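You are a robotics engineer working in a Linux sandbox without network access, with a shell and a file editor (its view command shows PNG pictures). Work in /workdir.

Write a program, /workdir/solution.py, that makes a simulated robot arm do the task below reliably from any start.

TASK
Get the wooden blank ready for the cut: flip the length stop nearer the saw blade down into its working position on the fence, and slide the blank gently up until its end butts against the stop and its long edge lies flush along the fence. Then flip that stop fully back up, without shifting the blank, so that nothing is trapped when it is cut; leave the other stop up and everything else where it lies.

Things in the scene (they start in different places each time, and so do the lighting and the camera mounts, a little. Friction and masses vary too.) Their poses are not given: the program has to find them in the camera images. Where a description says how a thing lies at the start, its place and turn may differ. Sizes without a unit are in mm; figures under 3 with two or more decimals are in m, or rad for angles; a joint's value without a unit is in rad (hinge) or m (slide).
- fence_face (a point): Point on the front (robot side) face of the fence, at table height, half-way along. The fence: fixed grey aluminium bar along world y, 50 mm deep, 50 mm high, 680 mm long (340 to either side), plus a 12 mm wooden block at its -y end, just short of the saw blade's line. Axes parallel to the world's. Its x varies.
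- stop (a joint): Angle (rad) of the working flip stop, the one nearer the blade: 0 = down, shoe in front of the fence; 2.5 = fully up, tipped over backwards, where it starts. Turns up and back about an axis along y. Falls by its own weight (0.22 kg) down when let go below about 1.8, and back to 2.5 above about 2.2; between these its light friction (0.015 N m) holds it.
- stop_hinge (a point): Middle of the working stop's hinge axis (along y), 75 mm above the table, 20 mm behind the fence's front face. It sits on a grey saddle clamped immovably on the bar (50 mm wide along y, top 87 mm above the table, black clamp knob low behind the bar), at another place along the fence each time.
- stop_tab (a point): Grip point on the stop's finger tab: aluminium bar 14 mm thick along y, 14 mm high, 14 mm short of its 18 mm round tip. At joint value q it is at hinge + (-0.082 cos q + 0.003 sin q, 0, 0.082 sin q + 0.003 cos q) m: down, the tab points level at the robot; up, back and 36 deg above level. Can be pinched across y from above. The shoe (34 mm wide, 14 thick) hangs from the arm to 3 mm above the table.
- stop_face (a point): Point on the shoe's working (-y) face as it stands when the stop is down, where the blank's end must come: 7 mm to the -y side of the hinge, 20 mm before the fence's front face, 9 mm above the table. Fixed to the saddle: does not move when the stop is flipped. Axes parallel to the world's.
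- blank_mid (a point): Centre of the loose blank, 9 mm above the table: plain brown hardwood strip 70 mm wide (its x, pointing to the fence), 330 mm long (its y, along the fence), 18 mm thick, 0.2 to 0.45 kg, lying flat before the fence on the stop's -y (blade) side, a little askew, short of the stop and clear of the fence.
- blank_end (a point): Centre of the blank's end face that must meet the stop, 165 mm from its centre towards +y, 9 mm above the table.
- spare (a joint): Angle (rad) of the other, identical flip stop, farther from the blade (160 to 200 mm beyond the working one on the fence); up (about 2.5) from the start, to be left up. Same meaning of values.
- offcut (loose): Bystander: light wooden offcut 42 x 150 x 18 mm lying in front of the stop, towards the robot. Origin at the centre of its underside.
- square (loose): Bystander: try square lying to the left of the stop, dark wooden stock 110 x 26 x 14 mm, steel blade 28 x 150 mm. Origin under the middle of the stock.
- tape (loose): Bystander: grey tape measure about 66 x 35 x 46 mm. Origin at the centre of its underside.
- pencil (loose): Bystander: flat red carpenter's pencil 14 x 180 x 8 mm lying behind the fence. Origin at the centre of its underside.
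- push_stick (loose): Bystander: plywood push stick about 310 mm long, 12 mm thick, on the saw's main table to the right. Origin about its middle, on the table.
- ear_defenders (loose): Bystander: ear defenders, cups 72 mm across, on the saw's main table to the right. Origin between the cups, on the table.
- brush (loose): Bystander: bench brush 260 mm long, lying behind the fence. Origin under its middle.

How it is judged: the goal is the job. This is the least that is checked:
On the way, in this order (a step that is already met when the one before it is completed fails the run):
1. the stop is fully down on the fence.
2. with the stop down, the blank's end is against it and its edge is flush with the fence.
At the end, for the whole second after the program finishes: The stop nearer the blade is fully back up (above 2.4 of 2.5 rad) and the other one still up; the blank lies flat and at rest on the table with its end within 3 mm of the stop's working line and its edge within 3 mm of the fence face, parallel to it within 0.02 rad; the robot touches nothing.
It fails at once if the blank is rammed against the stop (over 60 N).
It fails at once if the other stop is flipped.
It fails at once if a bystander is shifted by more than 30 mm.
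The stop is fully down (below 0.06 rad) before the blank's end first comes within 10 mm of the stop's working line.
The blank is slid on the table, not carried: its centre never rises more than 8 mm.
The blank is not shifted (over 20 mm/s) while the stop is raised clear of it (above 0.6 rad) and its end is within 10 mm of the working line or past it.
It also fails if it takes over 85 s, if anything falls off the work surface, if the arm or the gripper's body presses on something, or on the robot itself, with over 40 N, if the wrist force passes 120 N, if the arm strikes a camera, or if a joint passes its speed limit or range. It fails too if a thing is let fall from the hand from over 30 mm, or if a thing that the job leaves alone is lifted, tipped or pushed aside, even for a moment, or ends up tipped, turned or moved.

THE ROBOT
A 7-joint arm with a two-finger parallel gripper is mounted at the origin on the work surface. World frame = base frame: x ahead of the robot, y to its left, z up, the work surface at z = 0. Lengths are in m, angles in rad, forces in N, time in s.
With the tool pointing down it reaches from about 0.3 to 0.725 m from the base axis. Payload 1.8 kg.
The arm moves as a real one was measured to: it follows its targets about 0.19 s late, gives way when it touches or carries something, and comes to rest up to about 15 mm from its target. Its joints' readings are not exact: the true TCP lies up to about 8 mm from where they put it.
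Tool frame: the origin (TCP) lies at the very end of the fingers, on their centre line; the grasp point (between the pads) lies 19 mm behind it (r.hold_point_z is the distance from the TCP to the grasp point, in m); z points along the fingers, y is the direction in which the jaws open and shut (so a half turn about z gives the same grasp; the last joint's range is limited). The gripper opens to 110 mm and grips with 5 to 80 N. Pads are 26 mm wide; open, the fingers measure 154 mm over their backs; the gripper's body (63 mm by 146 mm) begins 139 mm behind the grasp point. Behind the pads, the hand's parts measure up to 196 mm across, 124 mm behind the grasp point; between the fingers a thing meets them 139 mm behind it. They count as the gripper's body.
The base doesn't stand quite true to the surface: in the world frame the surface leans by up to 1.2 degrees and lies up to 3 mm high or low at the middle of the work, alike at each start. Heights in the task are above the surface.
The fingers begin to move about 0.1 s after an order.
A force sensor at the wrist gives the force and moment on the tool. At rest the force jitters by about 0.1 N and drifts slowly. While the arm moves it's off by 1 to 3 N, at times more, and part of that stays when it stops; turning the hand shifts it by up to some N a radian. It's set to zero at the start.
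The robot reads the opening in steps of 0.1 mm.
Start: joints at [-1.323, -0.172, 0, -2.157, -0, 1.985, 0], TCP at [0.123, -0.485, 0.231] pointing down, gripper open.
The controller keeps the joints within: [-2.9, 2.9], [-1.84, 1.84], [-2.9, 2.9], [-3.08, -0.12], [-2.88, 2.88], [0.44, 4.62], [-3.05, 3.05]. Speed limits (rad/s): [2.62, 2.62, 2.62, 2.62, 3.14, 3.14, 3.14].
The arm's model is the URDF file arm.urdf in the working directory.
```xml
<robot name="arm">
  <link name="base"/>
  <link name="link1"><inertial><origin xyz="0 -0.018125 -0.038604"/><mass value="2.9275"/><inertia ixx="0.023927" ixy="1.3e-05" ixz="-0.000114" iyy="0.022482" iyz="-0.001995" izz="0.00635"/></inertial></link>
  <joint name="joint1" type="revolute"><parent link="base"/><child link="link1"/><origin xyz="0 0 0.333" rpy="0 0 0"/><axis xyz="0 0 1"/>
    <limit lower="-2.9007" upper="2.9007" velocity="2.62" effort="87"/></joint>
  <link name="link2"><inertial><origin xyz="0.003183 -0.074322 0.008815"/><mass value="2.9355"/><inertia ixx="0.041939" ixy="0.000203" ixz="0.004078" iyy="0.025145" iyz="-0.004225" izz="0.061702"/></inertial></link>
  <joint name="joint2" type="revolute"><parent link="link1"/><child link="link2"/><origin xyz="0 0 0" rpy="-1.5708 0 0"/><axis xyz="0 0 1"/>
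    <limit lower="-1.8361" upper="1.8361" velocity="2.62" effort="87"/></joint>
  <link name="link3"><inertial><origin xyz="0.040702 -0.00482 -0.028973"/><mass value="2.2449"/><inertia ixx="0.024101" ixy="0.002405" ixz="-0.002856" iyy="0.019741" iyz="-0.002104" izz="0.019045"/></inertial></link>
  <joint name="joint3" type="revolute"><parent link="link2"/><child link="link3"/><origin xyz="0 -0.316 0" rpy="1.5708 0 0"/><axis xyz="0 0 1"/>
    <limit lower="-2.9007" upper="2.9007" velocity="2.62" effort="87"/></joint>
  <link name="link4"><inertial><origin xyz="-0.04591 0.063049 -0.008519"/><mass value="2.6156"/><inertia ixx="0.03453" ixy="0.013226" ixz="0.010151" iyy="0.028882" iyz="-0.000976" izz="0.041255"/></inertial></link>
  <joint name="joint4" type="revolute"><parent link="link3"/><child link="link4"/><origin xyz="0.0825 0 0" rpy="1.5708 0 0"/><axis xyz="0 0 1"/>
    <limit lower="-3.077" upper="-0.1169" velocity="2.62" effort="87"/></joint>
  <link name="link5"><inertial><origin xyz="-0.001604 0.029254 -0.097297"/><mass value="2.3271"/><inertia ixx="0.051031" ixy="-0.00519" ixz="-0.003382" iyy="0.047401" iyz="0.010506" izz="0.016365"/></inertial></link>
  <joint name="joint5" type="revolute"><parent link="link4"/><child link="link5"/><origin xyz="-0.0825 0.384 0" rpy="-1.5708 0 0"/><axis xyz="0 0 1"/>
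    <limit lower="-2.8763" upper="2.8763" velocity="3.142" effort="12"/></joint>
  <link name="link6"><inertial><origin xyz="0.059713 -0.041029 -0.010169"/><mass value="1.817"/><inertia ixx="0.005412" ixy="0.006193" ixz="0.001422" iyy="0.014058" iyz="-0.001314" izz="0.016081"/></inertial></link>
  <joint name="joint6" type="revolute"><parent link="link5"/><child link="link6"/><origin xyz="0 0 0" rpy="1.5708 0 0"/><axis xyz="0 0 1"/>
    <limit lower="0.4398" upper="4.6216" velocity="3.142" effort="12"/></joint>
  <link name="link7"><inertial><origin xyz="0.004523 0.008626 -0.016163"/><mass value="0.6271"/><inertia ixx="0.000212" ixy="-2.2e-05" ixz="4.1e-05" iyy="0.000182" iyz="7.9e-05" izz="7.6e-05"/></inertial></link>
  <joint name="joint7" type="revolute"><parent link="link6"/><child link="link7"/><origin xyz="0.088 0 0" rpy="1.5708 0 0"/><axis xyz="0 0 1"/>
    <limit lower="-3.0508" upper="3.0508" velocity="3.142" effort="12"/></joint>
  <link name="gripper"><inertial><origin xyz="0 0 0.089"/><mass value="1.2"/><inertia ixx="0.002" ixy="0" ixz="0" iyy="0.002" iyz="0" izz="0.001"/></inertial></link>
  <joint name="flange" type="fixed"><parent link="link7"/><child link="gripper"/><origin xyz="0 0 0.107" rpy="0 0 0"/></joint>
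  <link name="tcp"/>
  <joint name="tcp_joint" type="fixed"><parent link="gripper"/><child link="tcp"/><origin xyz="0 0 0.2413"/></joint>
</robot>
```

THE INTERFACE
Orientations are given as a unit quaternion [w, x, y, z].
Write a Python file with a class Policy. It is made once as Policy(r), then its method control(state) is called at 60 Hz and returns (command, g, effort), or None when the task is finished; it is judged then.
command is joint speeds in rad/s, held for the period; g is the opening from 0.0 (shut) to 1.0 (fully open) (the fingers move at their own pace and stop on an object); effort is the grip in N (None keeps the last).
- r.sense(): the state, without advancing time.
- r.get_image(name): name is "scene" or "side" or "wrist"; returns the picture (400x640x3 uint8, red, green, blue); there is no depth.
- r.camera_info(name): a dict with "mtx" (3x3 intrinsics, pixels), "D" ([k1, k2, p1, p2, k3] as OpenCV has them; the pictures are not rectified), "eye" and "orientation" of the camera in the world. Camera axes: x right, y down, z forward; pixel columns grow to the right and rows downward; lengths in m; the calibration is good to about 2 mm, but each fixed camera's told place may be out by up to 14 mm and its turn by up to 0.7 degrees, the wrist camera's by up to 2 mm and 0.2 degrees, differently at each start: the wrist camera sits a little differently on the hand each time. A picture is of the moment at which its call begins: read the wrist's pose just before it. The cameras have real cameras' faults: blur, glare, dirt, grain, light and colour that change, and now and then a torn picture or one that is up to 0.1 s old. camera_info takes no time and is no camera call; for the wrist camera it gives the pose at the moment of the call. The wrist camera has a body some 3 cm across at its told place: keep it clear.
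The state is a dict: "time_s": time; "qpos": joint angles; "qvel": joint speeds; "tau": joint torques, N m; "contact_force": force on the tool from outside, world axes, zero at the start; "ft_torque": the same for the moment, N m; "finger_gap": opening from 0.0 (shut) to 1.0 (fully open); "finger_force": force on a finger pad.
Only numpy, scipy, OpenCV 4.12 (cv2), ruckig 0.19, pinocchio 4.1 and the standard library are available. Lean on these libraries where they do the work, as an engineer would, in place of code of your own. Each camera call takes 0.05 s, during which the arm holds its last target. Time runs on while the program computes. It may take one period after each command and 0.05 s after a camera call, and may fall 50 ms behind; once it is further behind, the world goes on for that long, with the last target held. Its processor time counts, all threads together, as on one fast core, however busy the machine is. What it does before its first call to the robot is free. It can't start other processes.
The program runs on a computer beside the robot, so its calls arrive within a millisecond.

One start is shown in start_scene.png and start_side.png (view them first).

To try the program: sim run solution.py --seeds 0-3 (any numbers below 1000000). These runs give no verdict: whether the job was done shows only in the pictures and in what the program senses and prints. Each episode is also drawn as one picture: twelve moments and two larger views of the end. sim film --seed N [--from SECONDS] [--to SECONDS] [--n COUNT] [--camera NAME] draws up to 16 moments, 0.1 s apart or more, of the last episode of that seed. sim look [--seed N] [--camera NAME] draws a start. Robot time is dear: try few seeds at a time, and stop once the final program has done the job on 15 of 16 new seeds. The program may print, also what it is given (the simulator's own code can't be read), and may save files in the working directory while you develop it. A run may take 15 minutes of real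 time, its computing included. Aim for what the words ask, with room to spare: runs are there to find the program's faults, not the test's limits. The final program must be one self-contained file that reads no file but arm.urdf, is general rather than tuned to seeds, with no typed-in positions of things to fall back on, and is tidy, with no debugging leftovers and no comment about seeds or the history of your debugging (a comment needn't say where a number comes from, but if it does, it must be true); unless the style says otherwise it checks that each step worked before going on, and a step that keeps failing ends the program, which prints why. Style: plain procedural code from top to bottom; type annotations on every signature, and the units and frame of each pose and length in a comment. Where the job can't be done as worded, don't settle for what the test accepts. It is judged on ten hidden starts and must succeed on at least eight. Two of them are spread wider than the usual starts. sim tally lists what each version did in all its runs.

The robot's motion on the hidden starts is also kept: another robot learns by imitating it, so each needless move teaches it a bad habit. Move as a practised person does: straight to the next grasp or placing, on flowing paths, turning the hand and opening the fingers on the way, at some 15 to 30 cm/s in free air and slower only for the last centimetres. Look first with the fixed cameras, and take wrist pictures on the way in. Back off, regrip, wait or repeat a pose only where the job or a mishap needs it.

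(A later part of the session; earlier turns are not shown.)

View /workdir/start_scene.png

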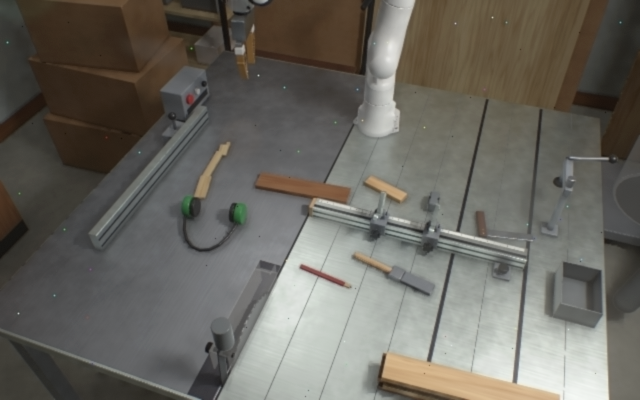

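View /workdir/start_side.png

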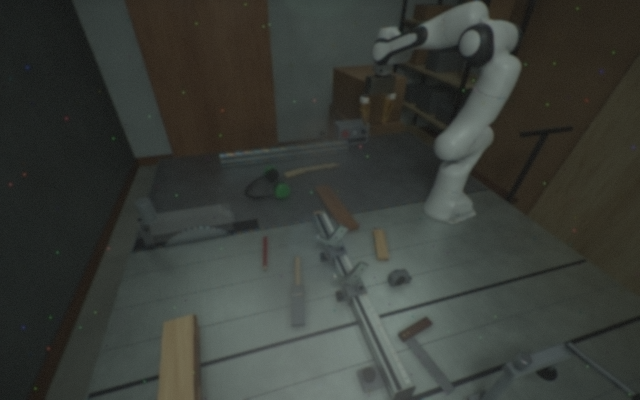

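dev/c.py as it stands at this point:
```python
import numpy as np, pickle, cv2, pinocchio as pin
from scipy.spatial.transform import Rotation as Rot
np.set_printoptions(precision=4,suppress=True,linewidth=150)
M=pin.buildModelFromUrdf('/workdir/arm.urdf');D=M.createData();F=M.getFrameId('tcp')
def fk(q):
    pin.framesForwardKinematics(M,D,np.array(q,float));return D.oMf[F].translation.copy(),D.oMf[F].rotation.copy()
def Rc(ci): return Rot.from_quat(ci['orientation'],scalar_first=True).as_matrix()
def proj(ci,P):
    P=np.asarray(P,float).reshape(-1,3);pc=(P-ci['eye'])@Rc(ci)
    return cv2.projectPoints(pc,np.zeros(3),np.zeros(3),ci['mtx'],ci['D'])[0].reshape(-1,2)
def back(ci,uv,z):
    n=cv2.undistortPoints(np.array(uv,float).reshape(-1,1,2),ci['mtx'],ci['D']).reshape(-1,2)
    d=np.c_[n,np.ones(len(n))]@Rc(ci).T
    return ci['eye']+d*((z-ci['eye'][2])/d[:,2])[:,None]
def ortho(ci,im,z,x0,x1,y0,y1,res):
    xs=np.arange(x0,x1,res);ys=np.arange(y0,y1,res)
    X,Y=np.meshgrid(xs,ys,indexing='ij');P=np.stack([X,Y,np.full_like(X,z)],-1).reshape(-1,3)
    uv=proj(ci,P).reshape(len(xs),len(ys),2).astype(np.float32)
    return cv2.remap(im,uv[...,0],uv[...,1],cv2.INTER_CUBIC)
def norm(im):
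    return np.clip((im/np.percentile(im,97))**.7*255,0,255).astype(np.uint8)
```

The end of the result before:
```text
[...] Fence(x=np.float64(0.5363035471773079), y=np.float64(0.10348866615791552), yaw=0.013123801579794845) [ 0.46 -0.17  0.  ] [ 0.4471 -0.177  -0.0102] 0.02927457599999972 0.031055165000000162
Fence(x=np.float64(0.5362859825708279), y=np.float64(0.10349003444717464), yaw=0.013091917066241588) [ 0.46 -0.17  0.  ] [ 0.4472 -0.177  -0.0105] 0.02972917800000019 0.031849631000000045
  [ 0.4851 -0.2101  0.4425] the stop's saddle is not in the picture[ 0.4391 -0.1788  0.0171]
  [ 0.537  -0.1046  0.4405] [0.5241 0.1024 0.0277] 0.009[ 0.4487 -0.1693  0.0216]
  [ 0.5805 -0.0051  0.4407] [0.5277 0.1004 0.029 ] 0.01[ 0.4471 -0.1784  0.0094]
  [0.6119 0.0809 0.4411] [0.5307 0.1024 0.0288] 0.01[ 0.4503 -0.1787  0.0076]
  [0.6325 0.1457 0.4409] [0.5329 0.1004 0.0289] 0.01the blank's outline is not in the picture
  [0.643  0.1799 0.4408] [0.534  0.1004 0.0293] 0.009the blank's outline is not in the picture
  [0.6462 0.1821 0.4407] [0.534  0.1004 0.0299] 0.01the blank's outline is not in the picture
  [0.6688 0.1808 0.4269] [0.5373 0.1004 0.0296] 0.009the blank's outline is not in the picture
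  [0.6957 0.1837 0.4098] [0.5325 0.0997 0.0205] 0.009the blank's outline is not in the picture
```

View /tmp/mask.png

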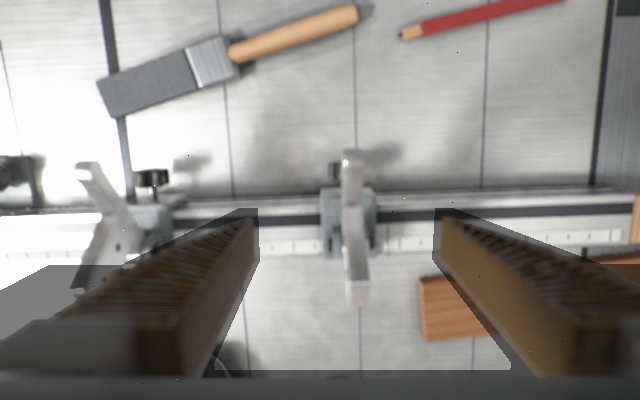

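```bash
cd /workdir; cat > dev/part2.py <<'E'


# ---------------------------------------------------------------- the arm

MODEL = pin.buildModelFromUrdf("arm.urdf")
DATA = MODEL.createData()
TCP = MODEL.getFrameId("tcp")

FAST, MODERATE, SLOW = 0.28, 0.15, 0.04  # m/s
GRIP = 15.0  # N: holds the stop, yet lets its tab swivel between the pads
TAB_CLEARANCE = 0.040  # m, opening with which the fingers pass the tab


@dataclass
class Arm:
    """What the program knows of the robot and has ordered it to do."""
    robot: Any
    state: dict
    joints: Array  # rad: the joint targets sent so far
    pose: Array  # m, rad; world: the planned pose
    trail: Array  # 2 x 4: the planned pose after each stage of lag
    clock: float  # s: when trail was last advanced
    velocity: Array = field(default_factory=lambda: np.zeros(4))  # m/s, rad/s, of pose
    trim: Array = field(default_factory=lambda: np.zeros(6))  # m, rad; world: offsets the sag
    trimmed: tuple[int, int, int] = (1, 1, 1)  # world axes along which trim still adapts
    twist: float = 0.0  # rad about world z: the hand's yaw as read less its true yaw
    opening: float = MAX_OPENING  # m


def tool_frame(joints: Array) -> tuple[Array, Array]:
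    """TCP position (m) and tool axes in the world for the given joint angles (rad)."""
    pin.framesForwardKinematics(MODEL, DATA, joints)
    return DATA.oMf[TCP].translation.copy(), DATA.oMf[TCP].rotation.copy()


def pointing_down(yaw: float) -> Array:
    """Tool axes in the world with the fingers down and the hand turned by yaw (rad)."""
    return turn(yaw) @ np.diag([1.0, -1.0, -1.0])


def tip(arm: Arm) -> Array:
    """Measured TCP position (m, world)."""
    return tool_frame(arm.state["qpos"])[0]


def gap(arm: Arm) -> float:
    """Measured opening of the jaws (m)."""
    return arm.state["finger_gap"] * MAX_OPENING


def force(arm: Arm) -> Array:
    """Measured force on the tool (N, world axes)."""
    return np.array(arm.state["contact_force"])


def solve_joints(joints: Array, position: Array, axes: Array) -> Array:
    """Joint angles (rad) close to joints that put the TCP at position (m) with axes (world)."""
    for _ in range(3):
        now, now_axes = tool_frame(joints)
        error = np.r_[position - now, pin.log3(axes @ now_axes.T)]
        jacobian = pin.computeFrameJacobian(MODEL, DATA, joints, TCP, pin.LOCAL_WORLD_ALIGNED)
        inverse = jacobian.T @ np.linalg.inv(jacobian @ jacobian.T + 1e-4 * np.eye(6))
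        upright = np.array([0, 0, -0.02 * joints[2], 0, 0, 0, 0])
        joints = joints + upright + inverse @ (error - jacobian @ upright)
    return joints.clip(MODEL.lowerPositionLimit + 0.05, MODEL.upperPositionLimit - 0.05)


def servo(arm: Arm, pose: Array) -> Command:
    """The command for one period that moves the plan on to pose (m, rad; world)."""
    elapsed, arm.clock = arm.state["time_s"] - arm.clock, arm.state["time_s"]
    for _ in range(round(elapsed / PERIOD)):
        arm.trail[0] += (arm.pose - arm.trail[0]) * PERIOD / LAG
        arm.trail[1] += (arm.trail[0] - arm.trail[1]) * PERIOD / LAG
    position, axes = tool_frame(arm.state["qpos"])
    expected = arm.trail[1]
    error = np.r_[(expected[:3] - position) * arm.trimmed,
                  pin.log3(pointing_down(expected[3] + arm.twist) @ axes.T)]
    limit = np.repeat([0.02, 0.12], 3)  # m, rad
    arm.trim = (arm.trim + 2.5 * PERIOD * error).clip(-limit, limit)
    arm.velocity, arm.pose = (pose - arm.pose) / PERIOD, np.array(pose)
    target = solve_joints(arm.joints, pose[:3] + arm.trim[:3],
                          pin.exp3(arm.trim[3:]) @ pointing_down(pose[3]))
    speeds = (target - arm.joints) / PERIOD
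    speeds /= max(1.0, np.abs(speeds / (0.7 * MODEL.velocityLimit)).max())
    arm.joints = arm.joints + speeds * PERIOD
    return speeds, arm.opening / MAX_OPENING, GRIP


def glide(arm: Arm, goal: Array, speed: float, blend: float = 0.0) -> Steps:
    """Head for goal (a pose) at speed (m/s); hand over, still moving, blend (m) short of it."""
    way = np.abs(goal - arm.pose)[:3] + 1e-4
    plan, now, after = ruckig.Ruckig(4, PERIOD), ruckig.InputParameter(4), ruckig.OutputParameter(4)
    now.current_position, now.current_velocity = arm.pose.tolist(), arm.velocity.tolist()
    now.target_position = goal.tolist()
    now.max_velocity = [speed * way.max() / np.linalg.norm(way)] * 3 + [1.2]
    now.max_acceleration, now.max_jerk = [0.7] * 3 + [3.0], [7.0] * 3 + [30.0]
    now.synchronization = ruckig.Synchronization.Phase
    working = True
    while working and np.linalg.norm((goal - arm.pose)[:3]) >= blend:
        working = plan.update(now, after) == ruckig.Result.Working
        after.pass_to_input(now)
        yield servo(arm, np.array(after.new_position))


def settle(arm: Arm, tolerance: float) -> Steps:
    """Hold the plan until the TCP is within tolerance (m) of it."""
    for _ in range(round(2.0 / PERIOD)):
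        if np.linalg.norm(tip(arm) - arm.pose[:3]) < tolerance:
            return
        yield servo(arm, arm.pose)
    raise StepFailed("the hand did not reach its place")


def take_shot(arm: Arm, camera: str) -> Shot:
    """A picture from the named camera; in the wrist camera's the hand is blanked out."""
    state, info = arm.robot.sense(), arm.robot.camera_info(camera)
    image = arm.robot.get_image(camera).astype(np.float32)
    axes = Rotation.from_quat(np.roll(info["orientation"], -1)).as_matrix()
    shot = Shot(image, np.array(info["mtx"]), np.array(info["D"]), np.array(info["eye"]), axes)
    if camera != "wrist":
        return shot
    position, tool = tool_frame(state["qpos"])
    half_gap = state["finger_gap"] * MAX_OPENING / 2
    # Outlines (m): outwards from a pad's face, and along tool z.
    finger = [(-0.003, 0.003), (0.008, 0.003), (-0.003, -0.100), (0.034, -0.100)]
    holder = [(-0.003, -0.100), (0.050, -0.100), (-0.003, -0.140), (0.050, -0.140)]
    hidden = np.zeros(image.shape[:2], np.uint8)
    hidden[round(0.92 * len(hidden)):] = 1  # the gripper's body
    for outline, half_width in ((finger, 0.016), (holder, 0.020)):
        for side in (-1, 1):
            corners = np.array([[x, side * (half_gap + y), z]
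                                for x in (-half_width, half_width) for y, z in outline])
            pixels = project(shot, position + corners @ tool.T).astype(np.int32)
            cv2.fillConvexPoly(hidden, cv2.convexHull(pixels), 1)
    shot.image[hidden > 0] = np.nan
    shot.eye = position + turn(-arm.twist) @ (shot.eye - position)
    shot.axes = turn(-arm.twist) @ axes
    return shot


# ---------------------------------------------------------------- the job

def survey(arm: Arm) -> tuple[Fence, Array]:
    """From the scene camera: the fence, and the blank's [x, y, yaw] relative to it (m, rad)."""
    for attempt in range(4):
        try:
            shot = take_shot(arm, "scene")
            fence = find_fence(shot, WORK_AREA, 0.002)
            blank = fit_blank(shot, fit_blank(shot, find_blank(shot), 0.03), 0.015)
            blank = turn(-fence.yaw) @ (blank - [fence.x, fence.y, fence.yaw])
            if not (-0.2 < blank[0] < 0 and -0.4 < blank[1] < -BLANK_LENGTH / 2):
                raise StepFailed("the blank is not seen before the fence, short of the stop")
            return fence, blank
        except StepFailed:
            if attempt == 3:
                raise


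def look_at_stop(arm: Arm, known: Fence) -> Optional[Fence]:
    """Measure the stop anew with the wrist camera, and the hand's twist against the fence."""
    shot = take_shot(arm, "wrist")
    area = (known.x - 0.04, known.x + 0.10, known.y - 0.16, known.y + 0.12)
    try:
        seen = find_fence(shot, area, 0.001, known.y)
    except StepFailed:
        return None
    arm.twist += seen.yaw
    pivot = tip(arm)
    face = pivot + turn(-seen.yaw) @ ([seen.x, seen.y, 0] - pivot)
    return Fence(face[0], face[1], 0.0)


def tab_pose(arm: Arm, fence: Fence, angle: float, above: float = 0.0) -> Array:
    """The pose that pinches the tab with the stop at angle (rad), raised by above (m)."""
    ahead, up = TAB_GRIP
    c, s = np.cos(angle), np.sin(angle)
    height = HINGE_HEIGHT + ahead * s + up * c - arm.robot.hold_point_z
    return np.array([fence.x + HINGE_BACK - ahead * c + up * s, fence.y, height + above, 0.0])


def stop_angle(arm: Arm, fence: Fence) -> float:
    """The stop's angle (rad) as told by the place of the hand that holds its tab."""
    x, _, z = tip(arm) - [fence.x + HINGE_BACK, 0, HINGE_HEIGHT - arm.robot.hold_point_z]
    return float(np.arctan2(z, -x) - np.arctan2(TAB_GRIP[1], TAB_GRIP[0]))


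def reach_raised_tab(arm: Arm, fence: Fence) -> Steps:
    """Bring the fingers astride the raised tab, measuring on the way; returns the fence."""
    over_shoe = 0.09  # m above the pinch
    for above, speed, blend in ((over_shoe, FAST, 0.10), (over_shoe, FAST, 0.02)):
        yield from glide(arm, tab_pose(arm, fence, STOP_UP, above), speed, blend)
        fence = look_at_stop(arm, fence) or fence
    yield from glide(arm, tab_pose(arm, fence, STOP_UP), MODERATE, 0.055)
    for _ in range(8):
        seen = look_at_stop(arm, fence)
        agreed = seen is not None and np.hypot(seen.x - fence.x, seen.y - fence.y) < 0.005
        fence = seen or fence
        if agreed:
            break
        yield servo(arm, arm.pose)
    else:
        raise StepFailed("the wrist camera does not find the stop")
    arm.opening = TAB_CLEARANCE
    yield from glide(arm, tab_pose(arm, fence, STOP_UP), MODERATE)
    return fence


def pinch_tab(arm: Arm) -> Steps:
    """Close on the tab that stands between the fingers."""
    yield from settle(arm, 0.006)
    arm.opening = 0.0
    for _ in range(round(2.0 / PERIOD)):
        yield servo(arm, arm.pose)
        if arm.state["finger_force"] > GRIP / 2 and gap(arm) < STOP_THICKNESS + 0.004:
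            break
    if abs(gap(arm) - STOP_THICKNESS) > 0.004:
        raise StepFailed(f"the tab is not between the fingers (opening {gap(arm) * 1e3:.0f} mm)")


def swing_stop(arm: Arm, fence: Fence, start: float, end: float) -> Steps:
    """Lead the pinched tab from angle start to its end of travel (rad), and let go of it."""
    arm.trimmed = (0, 0, 0)
    sense = np.sign(end - start)
    unloaded = force(arm)
    angle, rate = start, 0.0  # rad, rad/s
    while sense * (angle - end) < 0.3:
        rate = min(rate + 6.0 * PERIOD, 2.0, 0.45 + 3.5 * max(sense * (end - angle), 0.0))
        angle += sense * rate * PERIOD
        yield servo(arm, tab_pose(arm, fence, angle))
        if gap(arm) < STOP_THICKNESS - 0.004:
            raise StepFailed("the tab slipped from the fingers")
        resistance = -sense * (force(arm) - unloaded) @ [np.sin(angle), 0, np.cos(angle)]
        if sense * (angle - end) > 0 and resistance > 6.0:
            break
    if abs(stop_angle(arm, fence) - end) > 0.2:
        raise StepFailed(f"the stop stuck at {stop_angle(arm, fence):.2f} rad")
    arm.opening = TAB_CLEARANCE
    for _ in range(round(1.0 / PERIOD)):
        if gap(arm) > STOP_THICKNESS + 0.006:
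            break
        yield servo(arm, arm.pose + (tab_pose(arm, fence, end) - arm.pose) * 0.1)
    else:
        raise StepFailed("the fingers do not open")
    arm.trimmed = (1, 1, 1)


def look_at_blank(arm: Arm, fence: Fence, expected: Array) -> Array:
    """The blank's [x, y, yaw] relative to the fence (m, rad), by the wrist camera."""
    origin = np.array([fence.x, fence.y, 0.0])
    for attempt in range(4):
        try:
            shot = take_shot(arm, "wrist")
            return fit_blank(shot, fit_blank(shot, origin + expected, 0.03), 0.01) - origin
        except StepFailed:
            if attempt == 3:
                raise


PUSH_POINT = 0.110  # m from the blank's end back to midway between the pushing fingers
PUSH_FORCE = 10.0  # N towards the fence
SEATED = np.array([-BLANK_WIDTH / 2, -(STOP_THICKNESS + BLANK_LENGTH) / 2, 0.0])


def push_pose(fence: Fence, blank: Array, clear: float, height: float) -> Array:
    """Pose with both fingertips clear (m) of the blank's near edge, at height (m, world)."""
    offset = [-BLANK_WIDTH / 2 - PAD_HALF_WIDTH - clear, BLANK_LENGTH / 2 - PUSH_POINT, 0]
    x, y, _ = blank + [fence.x, fence.y, 0] + turn(blank[2]) @ offset
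    return np.array([x, y, height, blank[2]])


def reach_blank(arm: Arm, fence: Fence, blank: Array) -> Steps:
    """Set the open fingers down lightly on the table beside the blank; returns its height (m)."""
    clear = 0.012  # m
    arm.opening = MAX_OPENING
    yield from glide(arm, push_pose(fence, blank, clear, 0.06), FAST, 0.04)
    yield from glide(arm, push_pose(fence, blank, clear, 0.0), MODERATE, 0.018)
    unloaded = force(arm)
    arm.trimmed = (1, 1, 0)
    for command in glide(arm, push_pose(fence, blank, clear, -0.03), 0.03):
        yield command
        if (force(arm) - unloaded)[2] > 3.0:
            break
    else:
        raise StepFailed("the fingers did not find the table")
    if tip(arm)[2] > 0.013:
        raise StepFailed("the fingers came down on something beside the blank")
    return tip(arm)[2]


def slide_blank(arm: Arm, fence: Fence, table: float) -> Steps:
    """Push the blank's edge to the fence and, pressing it there, draw it along to the stop."""
    seat = push_pose(fence, SEATED, 0.0, table + 0.005)
    arm.trimmed = (0, 0, 1)
    unloaded, load, velocity = None, np.zeros(3), np.zeros(4)
    on_fence = False
    for step in range(round(10.0 / PERIOD)):
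        if step == 8:
            unloaded = force(arm)
        if unloaded is not None:
            load += 0.3 * (unloaded - force(arm) - load)
        on_fence |= load[0] > 0.5 * PUSH_FORCE
        short = seat[1] - tip(arm)[1]
        inward = np.clip(0.006 * (PUSH_FORCE - load[0]), -0.06, 0.06)
        along = np.clip(2.0 * (short - 0.01), 0.025, 0.09) if on_fence else 0.5 * inward
        wanted = np.array([inward, along, 8 * (seat[2] - arm.pose[2]), -3 * arm.pose[3]])
        velocity += 0.25 * (wanted - velocity)
        yield servo(arm, arm.pose + velocity * PERIOD)
        if short < -0.015:
            return
        if arm.pose[1] > seat[1] + 0.04:
            return
    raise StepFailed("the blank does not slide")


def do_job(arm: Arm) -> Steps:
    """The whole job, step by step."""
    fence, blank = survey(arm)
    fence = yield from reach_raised_tab(arm, fence)
    yield from pinch_tab(arm)
    yield from swing_stop(arm, fence, STOP_UP, 0.0)
    blank = look_at_blank(arm, fence, blank)
    yield from glide(arm, tab_pose(arm, fence, 0.0, 0.05) - [0.02, 0, 0, 0], FAST, 0.02)
    table = yield from reach_blank(arm, fence, blank)
    yield from slide_blank(arm, fence, table)
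    back = push_pose(fence, SEATED, 0.012, table + 0.012)
    back[1] = tip(arm)[1]
    yield from glide(arm, back, MODERATE, 0.008)
    arm.trimmed = (1, 1, 1)
    arm.opening = TAB_CLEARANCE
    back[2] = 0.12
    yield from glide(arm, back, FAST, 0.05)
    yield from glide(arm, tab_pose(arm, fence, 0.0, 0.06), FAST, 0.03)
    blank = look_at_blank(arm, fence, SEATED)
    yield from glide(arm, tab_pose(arm, fence, 0.0), MODERATE)
    yield from pinch_tab(arm)
    yield from swing_stop(arm, fence, 0.0, STOP_UP)
    yield from glide(arm, tab_pose(arm, fence, STOP_UP, 0.07), MODERATE)
    yield from settle(arm, 0.01)


class Policy:
    """Runs do_job, one command per period."""

    def __init__(self, r: Any) -> None:
        state = r.sense()
        joints = np.array(state["qpos"])
        position, axes = tool_frame(joints)
        pose = np.r_[position, np.arctan2(axes[1, 0], axes[0, 0])]
        self.arm = Arm(r, state, joints, pose, np.array([pose, pose]), state["time_s"])
        self.steps = do_job(self.arm)

    def control(self, state: dict) -> Optional[Command]:
        self.arm.state = state
        try:
            return next(self.steps, None)
        except StepFailed as failure:
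            print(f"Stopped: {failure}.")
            return None
E
cat > dev/hook.py <<'E'


import pickle as _pk, inspect as _ins, sys as _sys
_LOG=[];_IM=[]
np.set_printoptions(precision=4,suppress=True,linewidth=150)
_servo=servo
def servo(arm,pose):
    f=_sys._getframe(1);n=f.f_code.co_name
    if n in('glide','settle'): n=f.f_back.f_code.co_name+':'+n
    c=_servo(arm,pose);_LOG.append((n,arm.state,arm.pose.copy(),arm.trim.copy(),c));return c
_ts=take_shot
def take_shot(arm,cam):
    s=_ts(arm,cam);_IM.append((cam,arm.state['time_s'],_sys._getframe(1).f_code.co_name,s.image.astype(np.float16),s.mtx,s.dist,s.eye,s.axes));return s
def _wrap(name):
    f=globals()[name]
    def g(*a,**k):
        try: r=f(*a,**k)
        except StepFailed as e: print(name,'FAIL',e);raise
        fm=lambda v: np.array([v.x,v.y,v.yaw]) if isinstance(v,Fence) else [fm(u) for u in v] if isinstance(v,tuple) else v
        print('%.2f'%a[0].state['time_s'],name,fm(r),'twist %.4f'%a[0].twist);return r
    globals()[name]=g
for _n in('survey','look_at_stop','look_at_blank'): _wrap(_n)
_P=Policy
class Policy(_P):
    def control(self,st):
        c=super().control(st)
        if c is None:
            k=int(abs(_IM[0][6][0]*1e6)%100000);print('key',k)
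            _pk.dump((_LOG,_IM),open('data/r_%d.pkl'%k,'wb'))
        return c
E
cat > dev/lg.py <<'E'
import sys,pickle
from c import *
log,im=pickle.load(open('/workdir/data/r_%s.pkl'%sys.argv[1],'rb'))
t0,t1,st=(float(a) for a in sys.argv[2:5])
np.set_printoptions(precision=1,suppress=True,linewidth=200,floatmode='fixed')
for n,s,p,tr,c in log[::int(st)]:
    if t0<=s['time_s']<=t1:
        P,R=fk(s['qpos']);print('%5.2f %-22s'%(s['time_s'],n[:22]),p*1e3,P*1e3,pin.log3(R@np.diag([1,-1,-1.]))*1e3,s['contact_force'],'g%.1f f%.0f'%(s['finger_gap']*110,s['finger_force']))
E
cat dev/part1.py dev/part2.py > solution.py; cat solution.py dev/hook.py > dev/run.py; sim run dev/run.py --seeds 0
```

```text
seed 0: ran (9.07 s)
  peaks (forces smoothed over 0.04 s; joint_speed as a share of its limit): {'wrist_N': 11.7, 'joint_speed': 0.41}
  printed:
    0.00 survey [array([0.5419, 0.1775, 0.0132]), array([-0.0677, -0.2458,  0.0927])] twist 0.0000
    2.88 look_at_stop [0.5764 0.1768 0.    ] twist 0.0247
    3.35 look_at_stop [0.5781 0.1728 0.    ] twist 0.0287
    3.80 look_at_stop [0.5715 0.167  0.    ] twist 0.0326
    3.87 look_at_stop [0.5717 0.1671 0.    ] twist 0.0334
    look_at_blank FAIL the blank's outline is not in the picture
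    Stopped: the blank's outline is not in the picture.
    key 16267
seed 0 drawn, picture: /workdir/pics/film_7_0.png
1 run
```

```bash
cd /workdir/dev; python3 lg.py 16267 2 10 5; cat > im.py <<'E'
import sys,pickle
from c import *
rows=[]
for k in sys.argv[1:]:
    log,im=pickle.load(open('/workdir/data/r_%s.pkl'%k,'rb'))
    rows+=[norm(np.nan_to_num(i[3].astype(float))) for i in im if i[0]=='wrist']
while len(rows)%3: rows.append(rows[0]*0)
cv2.imwrite('/tmp/m.png',np.vstack([np.hstack(rows[i:i+3]) for i in range(0,len(rows),3)])[...,::-1])
E
python3 im.py 16267
```

View /tmp/m.png

```text
 2.05 reach_raised_tab:glide [ 430.1  -83.4  208.2 -520.4] [ 390.9 -122.0  210.5] [  -4.7  -15.8 -605.0] [-2.0 -0.2  0.1] g109.9 f0
 2.13 reach_raised_tab:glide [ 444.3  -64.9  207.1 -483.5] [ 406.6 -103.4  209.9] [   1.6  -16.0 -568.7] [-3.8 -0.4  0.6] g109.9 f0
 2.22 reach_raised_tab:glide [ 458.4  -46.3  206.0 -446.5] [422.5 -84.3 209.3] [   9.6  -14.9 -532.8] [-4.4 -1.5  0.5] g109.9 f0
 2.30 reach_raised_tab:glide [ 472.5  -27.8  204.9 -409.6] [438.2 -64.8 208.7] [  17.5  -12.4 -496.6] [-3.4  0.2  0.9] g109.9 f0
 2.38 reach_raised_tab:glide [ 486.7   -9.3  203.8 -372.6] [453.4 -46.0 207.8] [  20.3   -8.9 -459.3] [-4.0 -1.6 -0.4] g109.9 f0
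 2.47 reach_raised_tab:glide [ 500.8    9.2  202.7 -335.7] [468.1 -27.8 206.6] [  19.5   -5.2 -421.2] [-3.6 -0.7  0.2] g109.9 f0
 2.55 reach_raised_tab:glide [ 515.0   27.8  201.6 -298.7] [482.6  -9.6 205.3] [  17.0   -2.2 -382.8] [-3.9 -1.0  0.1] g109.9 f0
 2.63 reach_raised_tab:glide [ 529.1   46.3  200.5 -261.8] [497.3   8.4 203.9] [  14.5   -0.8 -344.5] [-3.9 -1.3  0.0] g109.9 f0
 2.72 reach_raised_tab:glide [ 543.3   64.8  199.4 -224.8] [512.1  26.2 202.4] [  12.5   -1.2 -306.6] [-3.5  0.1 -1.1] g109.9 f0
 2.80 reach_raised_tab:glide [ 557.4   83.3  198.3 -187.9] [527.1  43.9 200.9] [  11.3   -3.2 -269.1] [-3.3 -1.4 -1.1] g109.9 f0
 2.88 reach_raised_tab:glide [ 571.6  101.8  197.3 -150.9] [542.6  61.8 199.4] [  10.9   -6.9 -231.8] [-4.1 -2.6  0.3] g109.9 f0
 3.02 reach_raised_tab:glide [ 586.9  119.2  196.6 -118.9] [566.9  90.2 196.7] [  12.4  -14.2 -176.6] [-4.2 -2.2  1.4] g109.9 f0
 3.10 reach_raised_tab:glide [604.6 132.6 196.0 -96.9] [578.0 104.6 194.5] [  11.8  -12.8 -149.8] [-3.8 -0.7  0.1] g109.9 f0
 3.18 reach_raised_tab:glide [622.5 143.6 195.4 -76.1] [588.6 117.6 193.5] [   9.1   -8.6 -125.6] [-5.1 -2.2 -0.9] g109.9 f0
 3.27 reach_raised_tab:glide [639.5 154.6 194.8 -55.3] [601.1 129.9 194.2] [   6.3   -5.0 -104.6] [-4.8 -1.8  0.4] g109.9 f0
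 3.35 reach_raised_tab:glide [652.6 165.4 194.2 -34.5] [615.8 141.2 195.7] [  4.3  -2.5 -83.3] [-5.3 -2.8  0.3] g109.9 f0
 3.48 reach_raised_tab:glide [663.3 174.9 192.4 -18.6] [640.7 157.3 197.0] [  3.6  -0.0 -48.5] [-3.7 -0.7  0.4] g109.9 f0
 3.57 reach_raised_tab:glide [669.9 180.2 186.5 -14.8] [653.0 165.0 195.2] [  3.3   2.1 -30.2] [-4.3 -3.1  0.1] g109.9 f0
 3.65 reach_raised_tab:glide [671.7 180.9 176.0 -13.0] [663.3 171.9 192.1] [  2.9   4.5 -13.7] [-4.7 -2.1  0.2] g109.9 f0
 3.73 reach_raised_tab:glide [671.0 179.8 163.8 -11.3] [672.5 177.7 186.7] [ 2.0  3.5 -1.8] [-3.5 -1.7  1.4] g109.9 f0
 3.87 reach_raised_tab:glide [670.5 179.2 156.4 -10.3] [675.7 180.3 170.1] [-6.0 16.7 11.1] [-4.5 -1.9 -0.2] g109.9 f0
 4.00 reach_raised_tab:glide [670.2 178.9 155.3 -10.0] [674.9 178.8 154.0] [-13.4  30.3  17.3] [-5.2 -1.9 -1.3] g109.9 f0
 4.08 reach_raised_tab:glide [669.1 177.7 149.9  -9.0] [675.6 177.8 149.6] [-15.3  31.3  19.3] [-4.5 -2.7 -0.8] g95.9 f0
 4.17 reach_raised_tab:glide [667.0 175.5 140.0  -7.1] [677.4 176.9 148.3] [-15.8  25.7  21.4] [-4.8 -2.8  0.3] g64.7 f0
 4.25 reach_raised_tab:glide [664.5 172.8 128.1  -4.8] [679.8 176.4 146.3] [-15.1  15.6  24.1] [-4.3 -2.7  1.3] g44.4 f0
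 4.33 reach_raised_tab:glide [662.0 170.2 116.4  -2.6] [680.6 175.2 141.2] [-14.3   5.3  27.5] [-4.7 -2.2  1.1] g40.7 f0
 4.42 reach_raised_tab:glide [660.1 168.2 107.5  -0.9] [678.9 173.1 132.1] [-14.2  -1.6  31.2] [-5.2 -2.0  0.9] g40.1 f0
 4.50 reach_raised_tab:glide [659.3 167.2 103.4  -0.1] [675.1 170.1 120.2] [-15.0  -4.2  34.5] [-4.5 -2.4 -0.3] g40.0 f0
 4.58 reach_raised_tab:glide [659.1 167.1 102.8  -0.0] [669.6 166.9 108.1] [-16.3  -2.4  36.8] [-4.6 -2.8 -1.0] g40.0 f0
 4.67 pinch_tab:settle       [659.1 167.1 102.8  -0.0] [663.9 164.5  98.9] [-16.2   2.2  37.7] [-5.0 -3.4 -1.7] g40.0 f0
 4.75 pinch_tab:settle       [659.1 167.1 102.8  -0.0] [659.2 163.2  94.6] [-14.7   6.4  37.4] [-5.3 -3.2 -0.9] g40.0 f0
 4.83 pinch_tab:settle       [659.1 167.1 102.8  -0.0] [656.3 163.1  95.1] [-12.0   7.8  36.6] [-5.0 -2.7 -1.0] g40.0 f0
 4.92 pinch_tab:settle       [659.1 167.1 102.8  -0.0] [655.4 163.7  98.5] [-8.2  5.5 35.7] [-4.7 -2.5 -0.1] g40.0 f0
 5.00 pinch_tab              [659.1 167.1 102.8  -0.0] [655.8 164.7 103.0] [-4.4  0.7 34.9] [-4.6 -2.8  0.2] g40.0 f0
 5.08 pinch_tab              [659.1 167.1 102.8  -0.0] [656.5 165.6 106.7] [-1.3 -3.9 34.3] [-4.9 -2.6 -0.0] g31.0 f0
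 5.17 swing_stop             [658.7 167.1 103.4   0.0] [656.5 167.9 108.6] [ 4.4 -5.6 33.2] [-5.4 -6.5 -0.7] g12.5 f15
 5.25 swing_stop             [656.2 167.1 106.7   0.0] [656.5 167.5 108.6] [ 4.0 -5.6 33.0] [-4.1 -2.4 -0.5] g12.5 f15
 5.33 swing_stop             [651.3 167.1 112.4   0.0] [656.5 167.5 108.6] [ 3.7 -5.7 33.1] [-4.0 -2.4 -0.6] g12.5 f15
 5.42 swing_stop             [643.3 167.1 119.9   0.0] [656.3 167.6 109.0] [ 3.4 -6.2 33.4] [-4.1 -2.6 -1.8] g12.5 f15
 5.50 swing_stop             [632.1 167.1 127.5   0.0] [655.2 167.6 110.6] [ 2.9 -7.1 34.1] [-3.5 -3.2 -2.9] g12.5 f15
 5.58 swing_stop             [619.7 167.1 133.2   0.0] [652.3 167.6 114.1] [ 2.4 -8.6 35.4] [-2.0 -3.1 -3.8] g12.5 f15
 5.67 swing_stop             [606.5 167.1 136.8   0.0] [647.2 167.6 119.6] [  2.0 -10.4  37.6] [-0.8 -3.3 -3.4] g12.6 f15
 5.75 swing_stop             [593.0 167.1 138.1   0.0] [639.4 167.5 126.2] [  1.4 -11.5  40.9] [-0.9 -4.1 -2.9] g12.6 f15
 5.83 swing_stop             [579.3 167.1 137.2   0.0] [629.0 167.4 132.9] [  0.6 -11.0  45.1] [-0.5 -4.0 -2.4] g12.6 f15
 5.92 swing_stop             [566.0 167.1 134.1   0.0] [616.6 167.3 138.5] [-0.6 -9.0 48.9] [-0.6 -4.0 -0.6] g12.6 f15
 6.00 swing_stop             [553.5 167.1 128.7   0.0] [603.8 167.3 142.0] [-1.4 -8.8 49.9] [-0.3 -3.3  1.2] g12.6 f15
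 6.08 swing_stop             [541.9 167.1 121.4   0.0] [591.6 167.3 143.4] [ -1.5 -11.0  49.2] [-1.1 -3.1  2.8] g12.8 f15
 6.17 swing_stop             [531.8 167.1 112.2   0.0] [579.6 167.4 142.9] [ -1.3 -13.9  47.6] [-2.3 -3.9  6.2] g12.8 f15
 6.25 swing_stop             [523.3 167.1 101.5   0.0] [567.2 167.5 140.6] [ -1.0 -14.4  45.5] [-3.8 -3.9  8.2] g12.6 f15
 6.33 swing_stop             [516.8 167.1  89.7   0.0] [553.8 167.7 135.8] [ -0.6 -10.1  43.2] [-5.9 -3.9 10.2] g12.6 f15
 6.42 swing_stop             [513.0 167.1  79.4   0.0] [539.7 167.9 127.7] [-0.1 -0.9 41.0] [-8.3 -2.8  9.0] g12.5 f15
 6.50 swing_stop             [511.1 167.1  71.6   0.0] [525.8 168.1 116.3] [-0.1 11.3 39.2] [-9.8 -2.8  7.0] g12.3 f15
 6.58 swing_stop             [510.2 167.1  65.6   0.0] [514.3 168.4 102.7] [-0.3 22.3 37.8] [-8.8 -2.4  3.6] g12.2 f15
 6.67 swing_stop             [509.8 167.1  61.2   0.0] [506.8 168.7  90.1] [ 0.3 25.4 36.6] [-6.6 -1.4  2.3] g12.2 f15
 6.75 swing_stop             [509.6 167.1  57.9   0.0] [502.8 168.9  80.2] [ 1.0 24.2 35.4] [-7.3 -1.2  2.0] g12.2 f15
 6.83 swing_stop             [509.6 167.1  54.8   0.0] [500.7 169.1  73.3] [ 1.8 21.6 34.2] [-7.0 -1.3  2.0] g12.0 f15
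 6.92 swing_stop             [509.7 167.1  51.7   0.0] [499.7 169.3  68.8] [ 2.7 18.6 33.0] [-7.8 -1.1  2.3] g12.0 f15
 7.00 swing_stop             [509.9 167.1  48.7   0.0] [499.2 169.4  65.8] [ 3.7 15.2 31.9] [-7.4 -1.2  2.1] g12.0 f15
 7.08 swing_stop             [510.3 167.1  45.6   0.0] [498.9 169.5  63.4] [ 4.7 11.8 31.0] [-7.3 -1.4  2.2] g12.0 f15
 7.17 swing_stop             [510.7 167.1  42.6   0.0] [498.6 169.6  61.1] [ 5.6  8.7 30.3] [-7.4 -1.2  2.8] g12.0 f15
 7.25 swing_stop             [511.3 167.1  39.5   0.0] [498.4 169.7  58.5] [ 6.4  6.3 29.8] [-7.6 -1.5  1.7] g12.0 f15
 7.33 swing_stop             [512.0 167.1  36.5   0.0] [498.2 169.8  55.6] [ 6.8  4.8 29.4] [-7.4 -2.0  1.9] g12.0 f15
 7.42 swing_stop             [512.3 167.1  36.7   0.0] [498.1 169.9  52.5] [ 7.0  4.2 29.2] [-8.0 -1.8  2.0] g12.2 f15
 7.50 swing_stop             [511.2 167.1  45.8   0.0] [498.2 170.0  51.0] [ 7.0  3.7 29.0] [-11.3  -3.2  11.2] g12.2 f15
```

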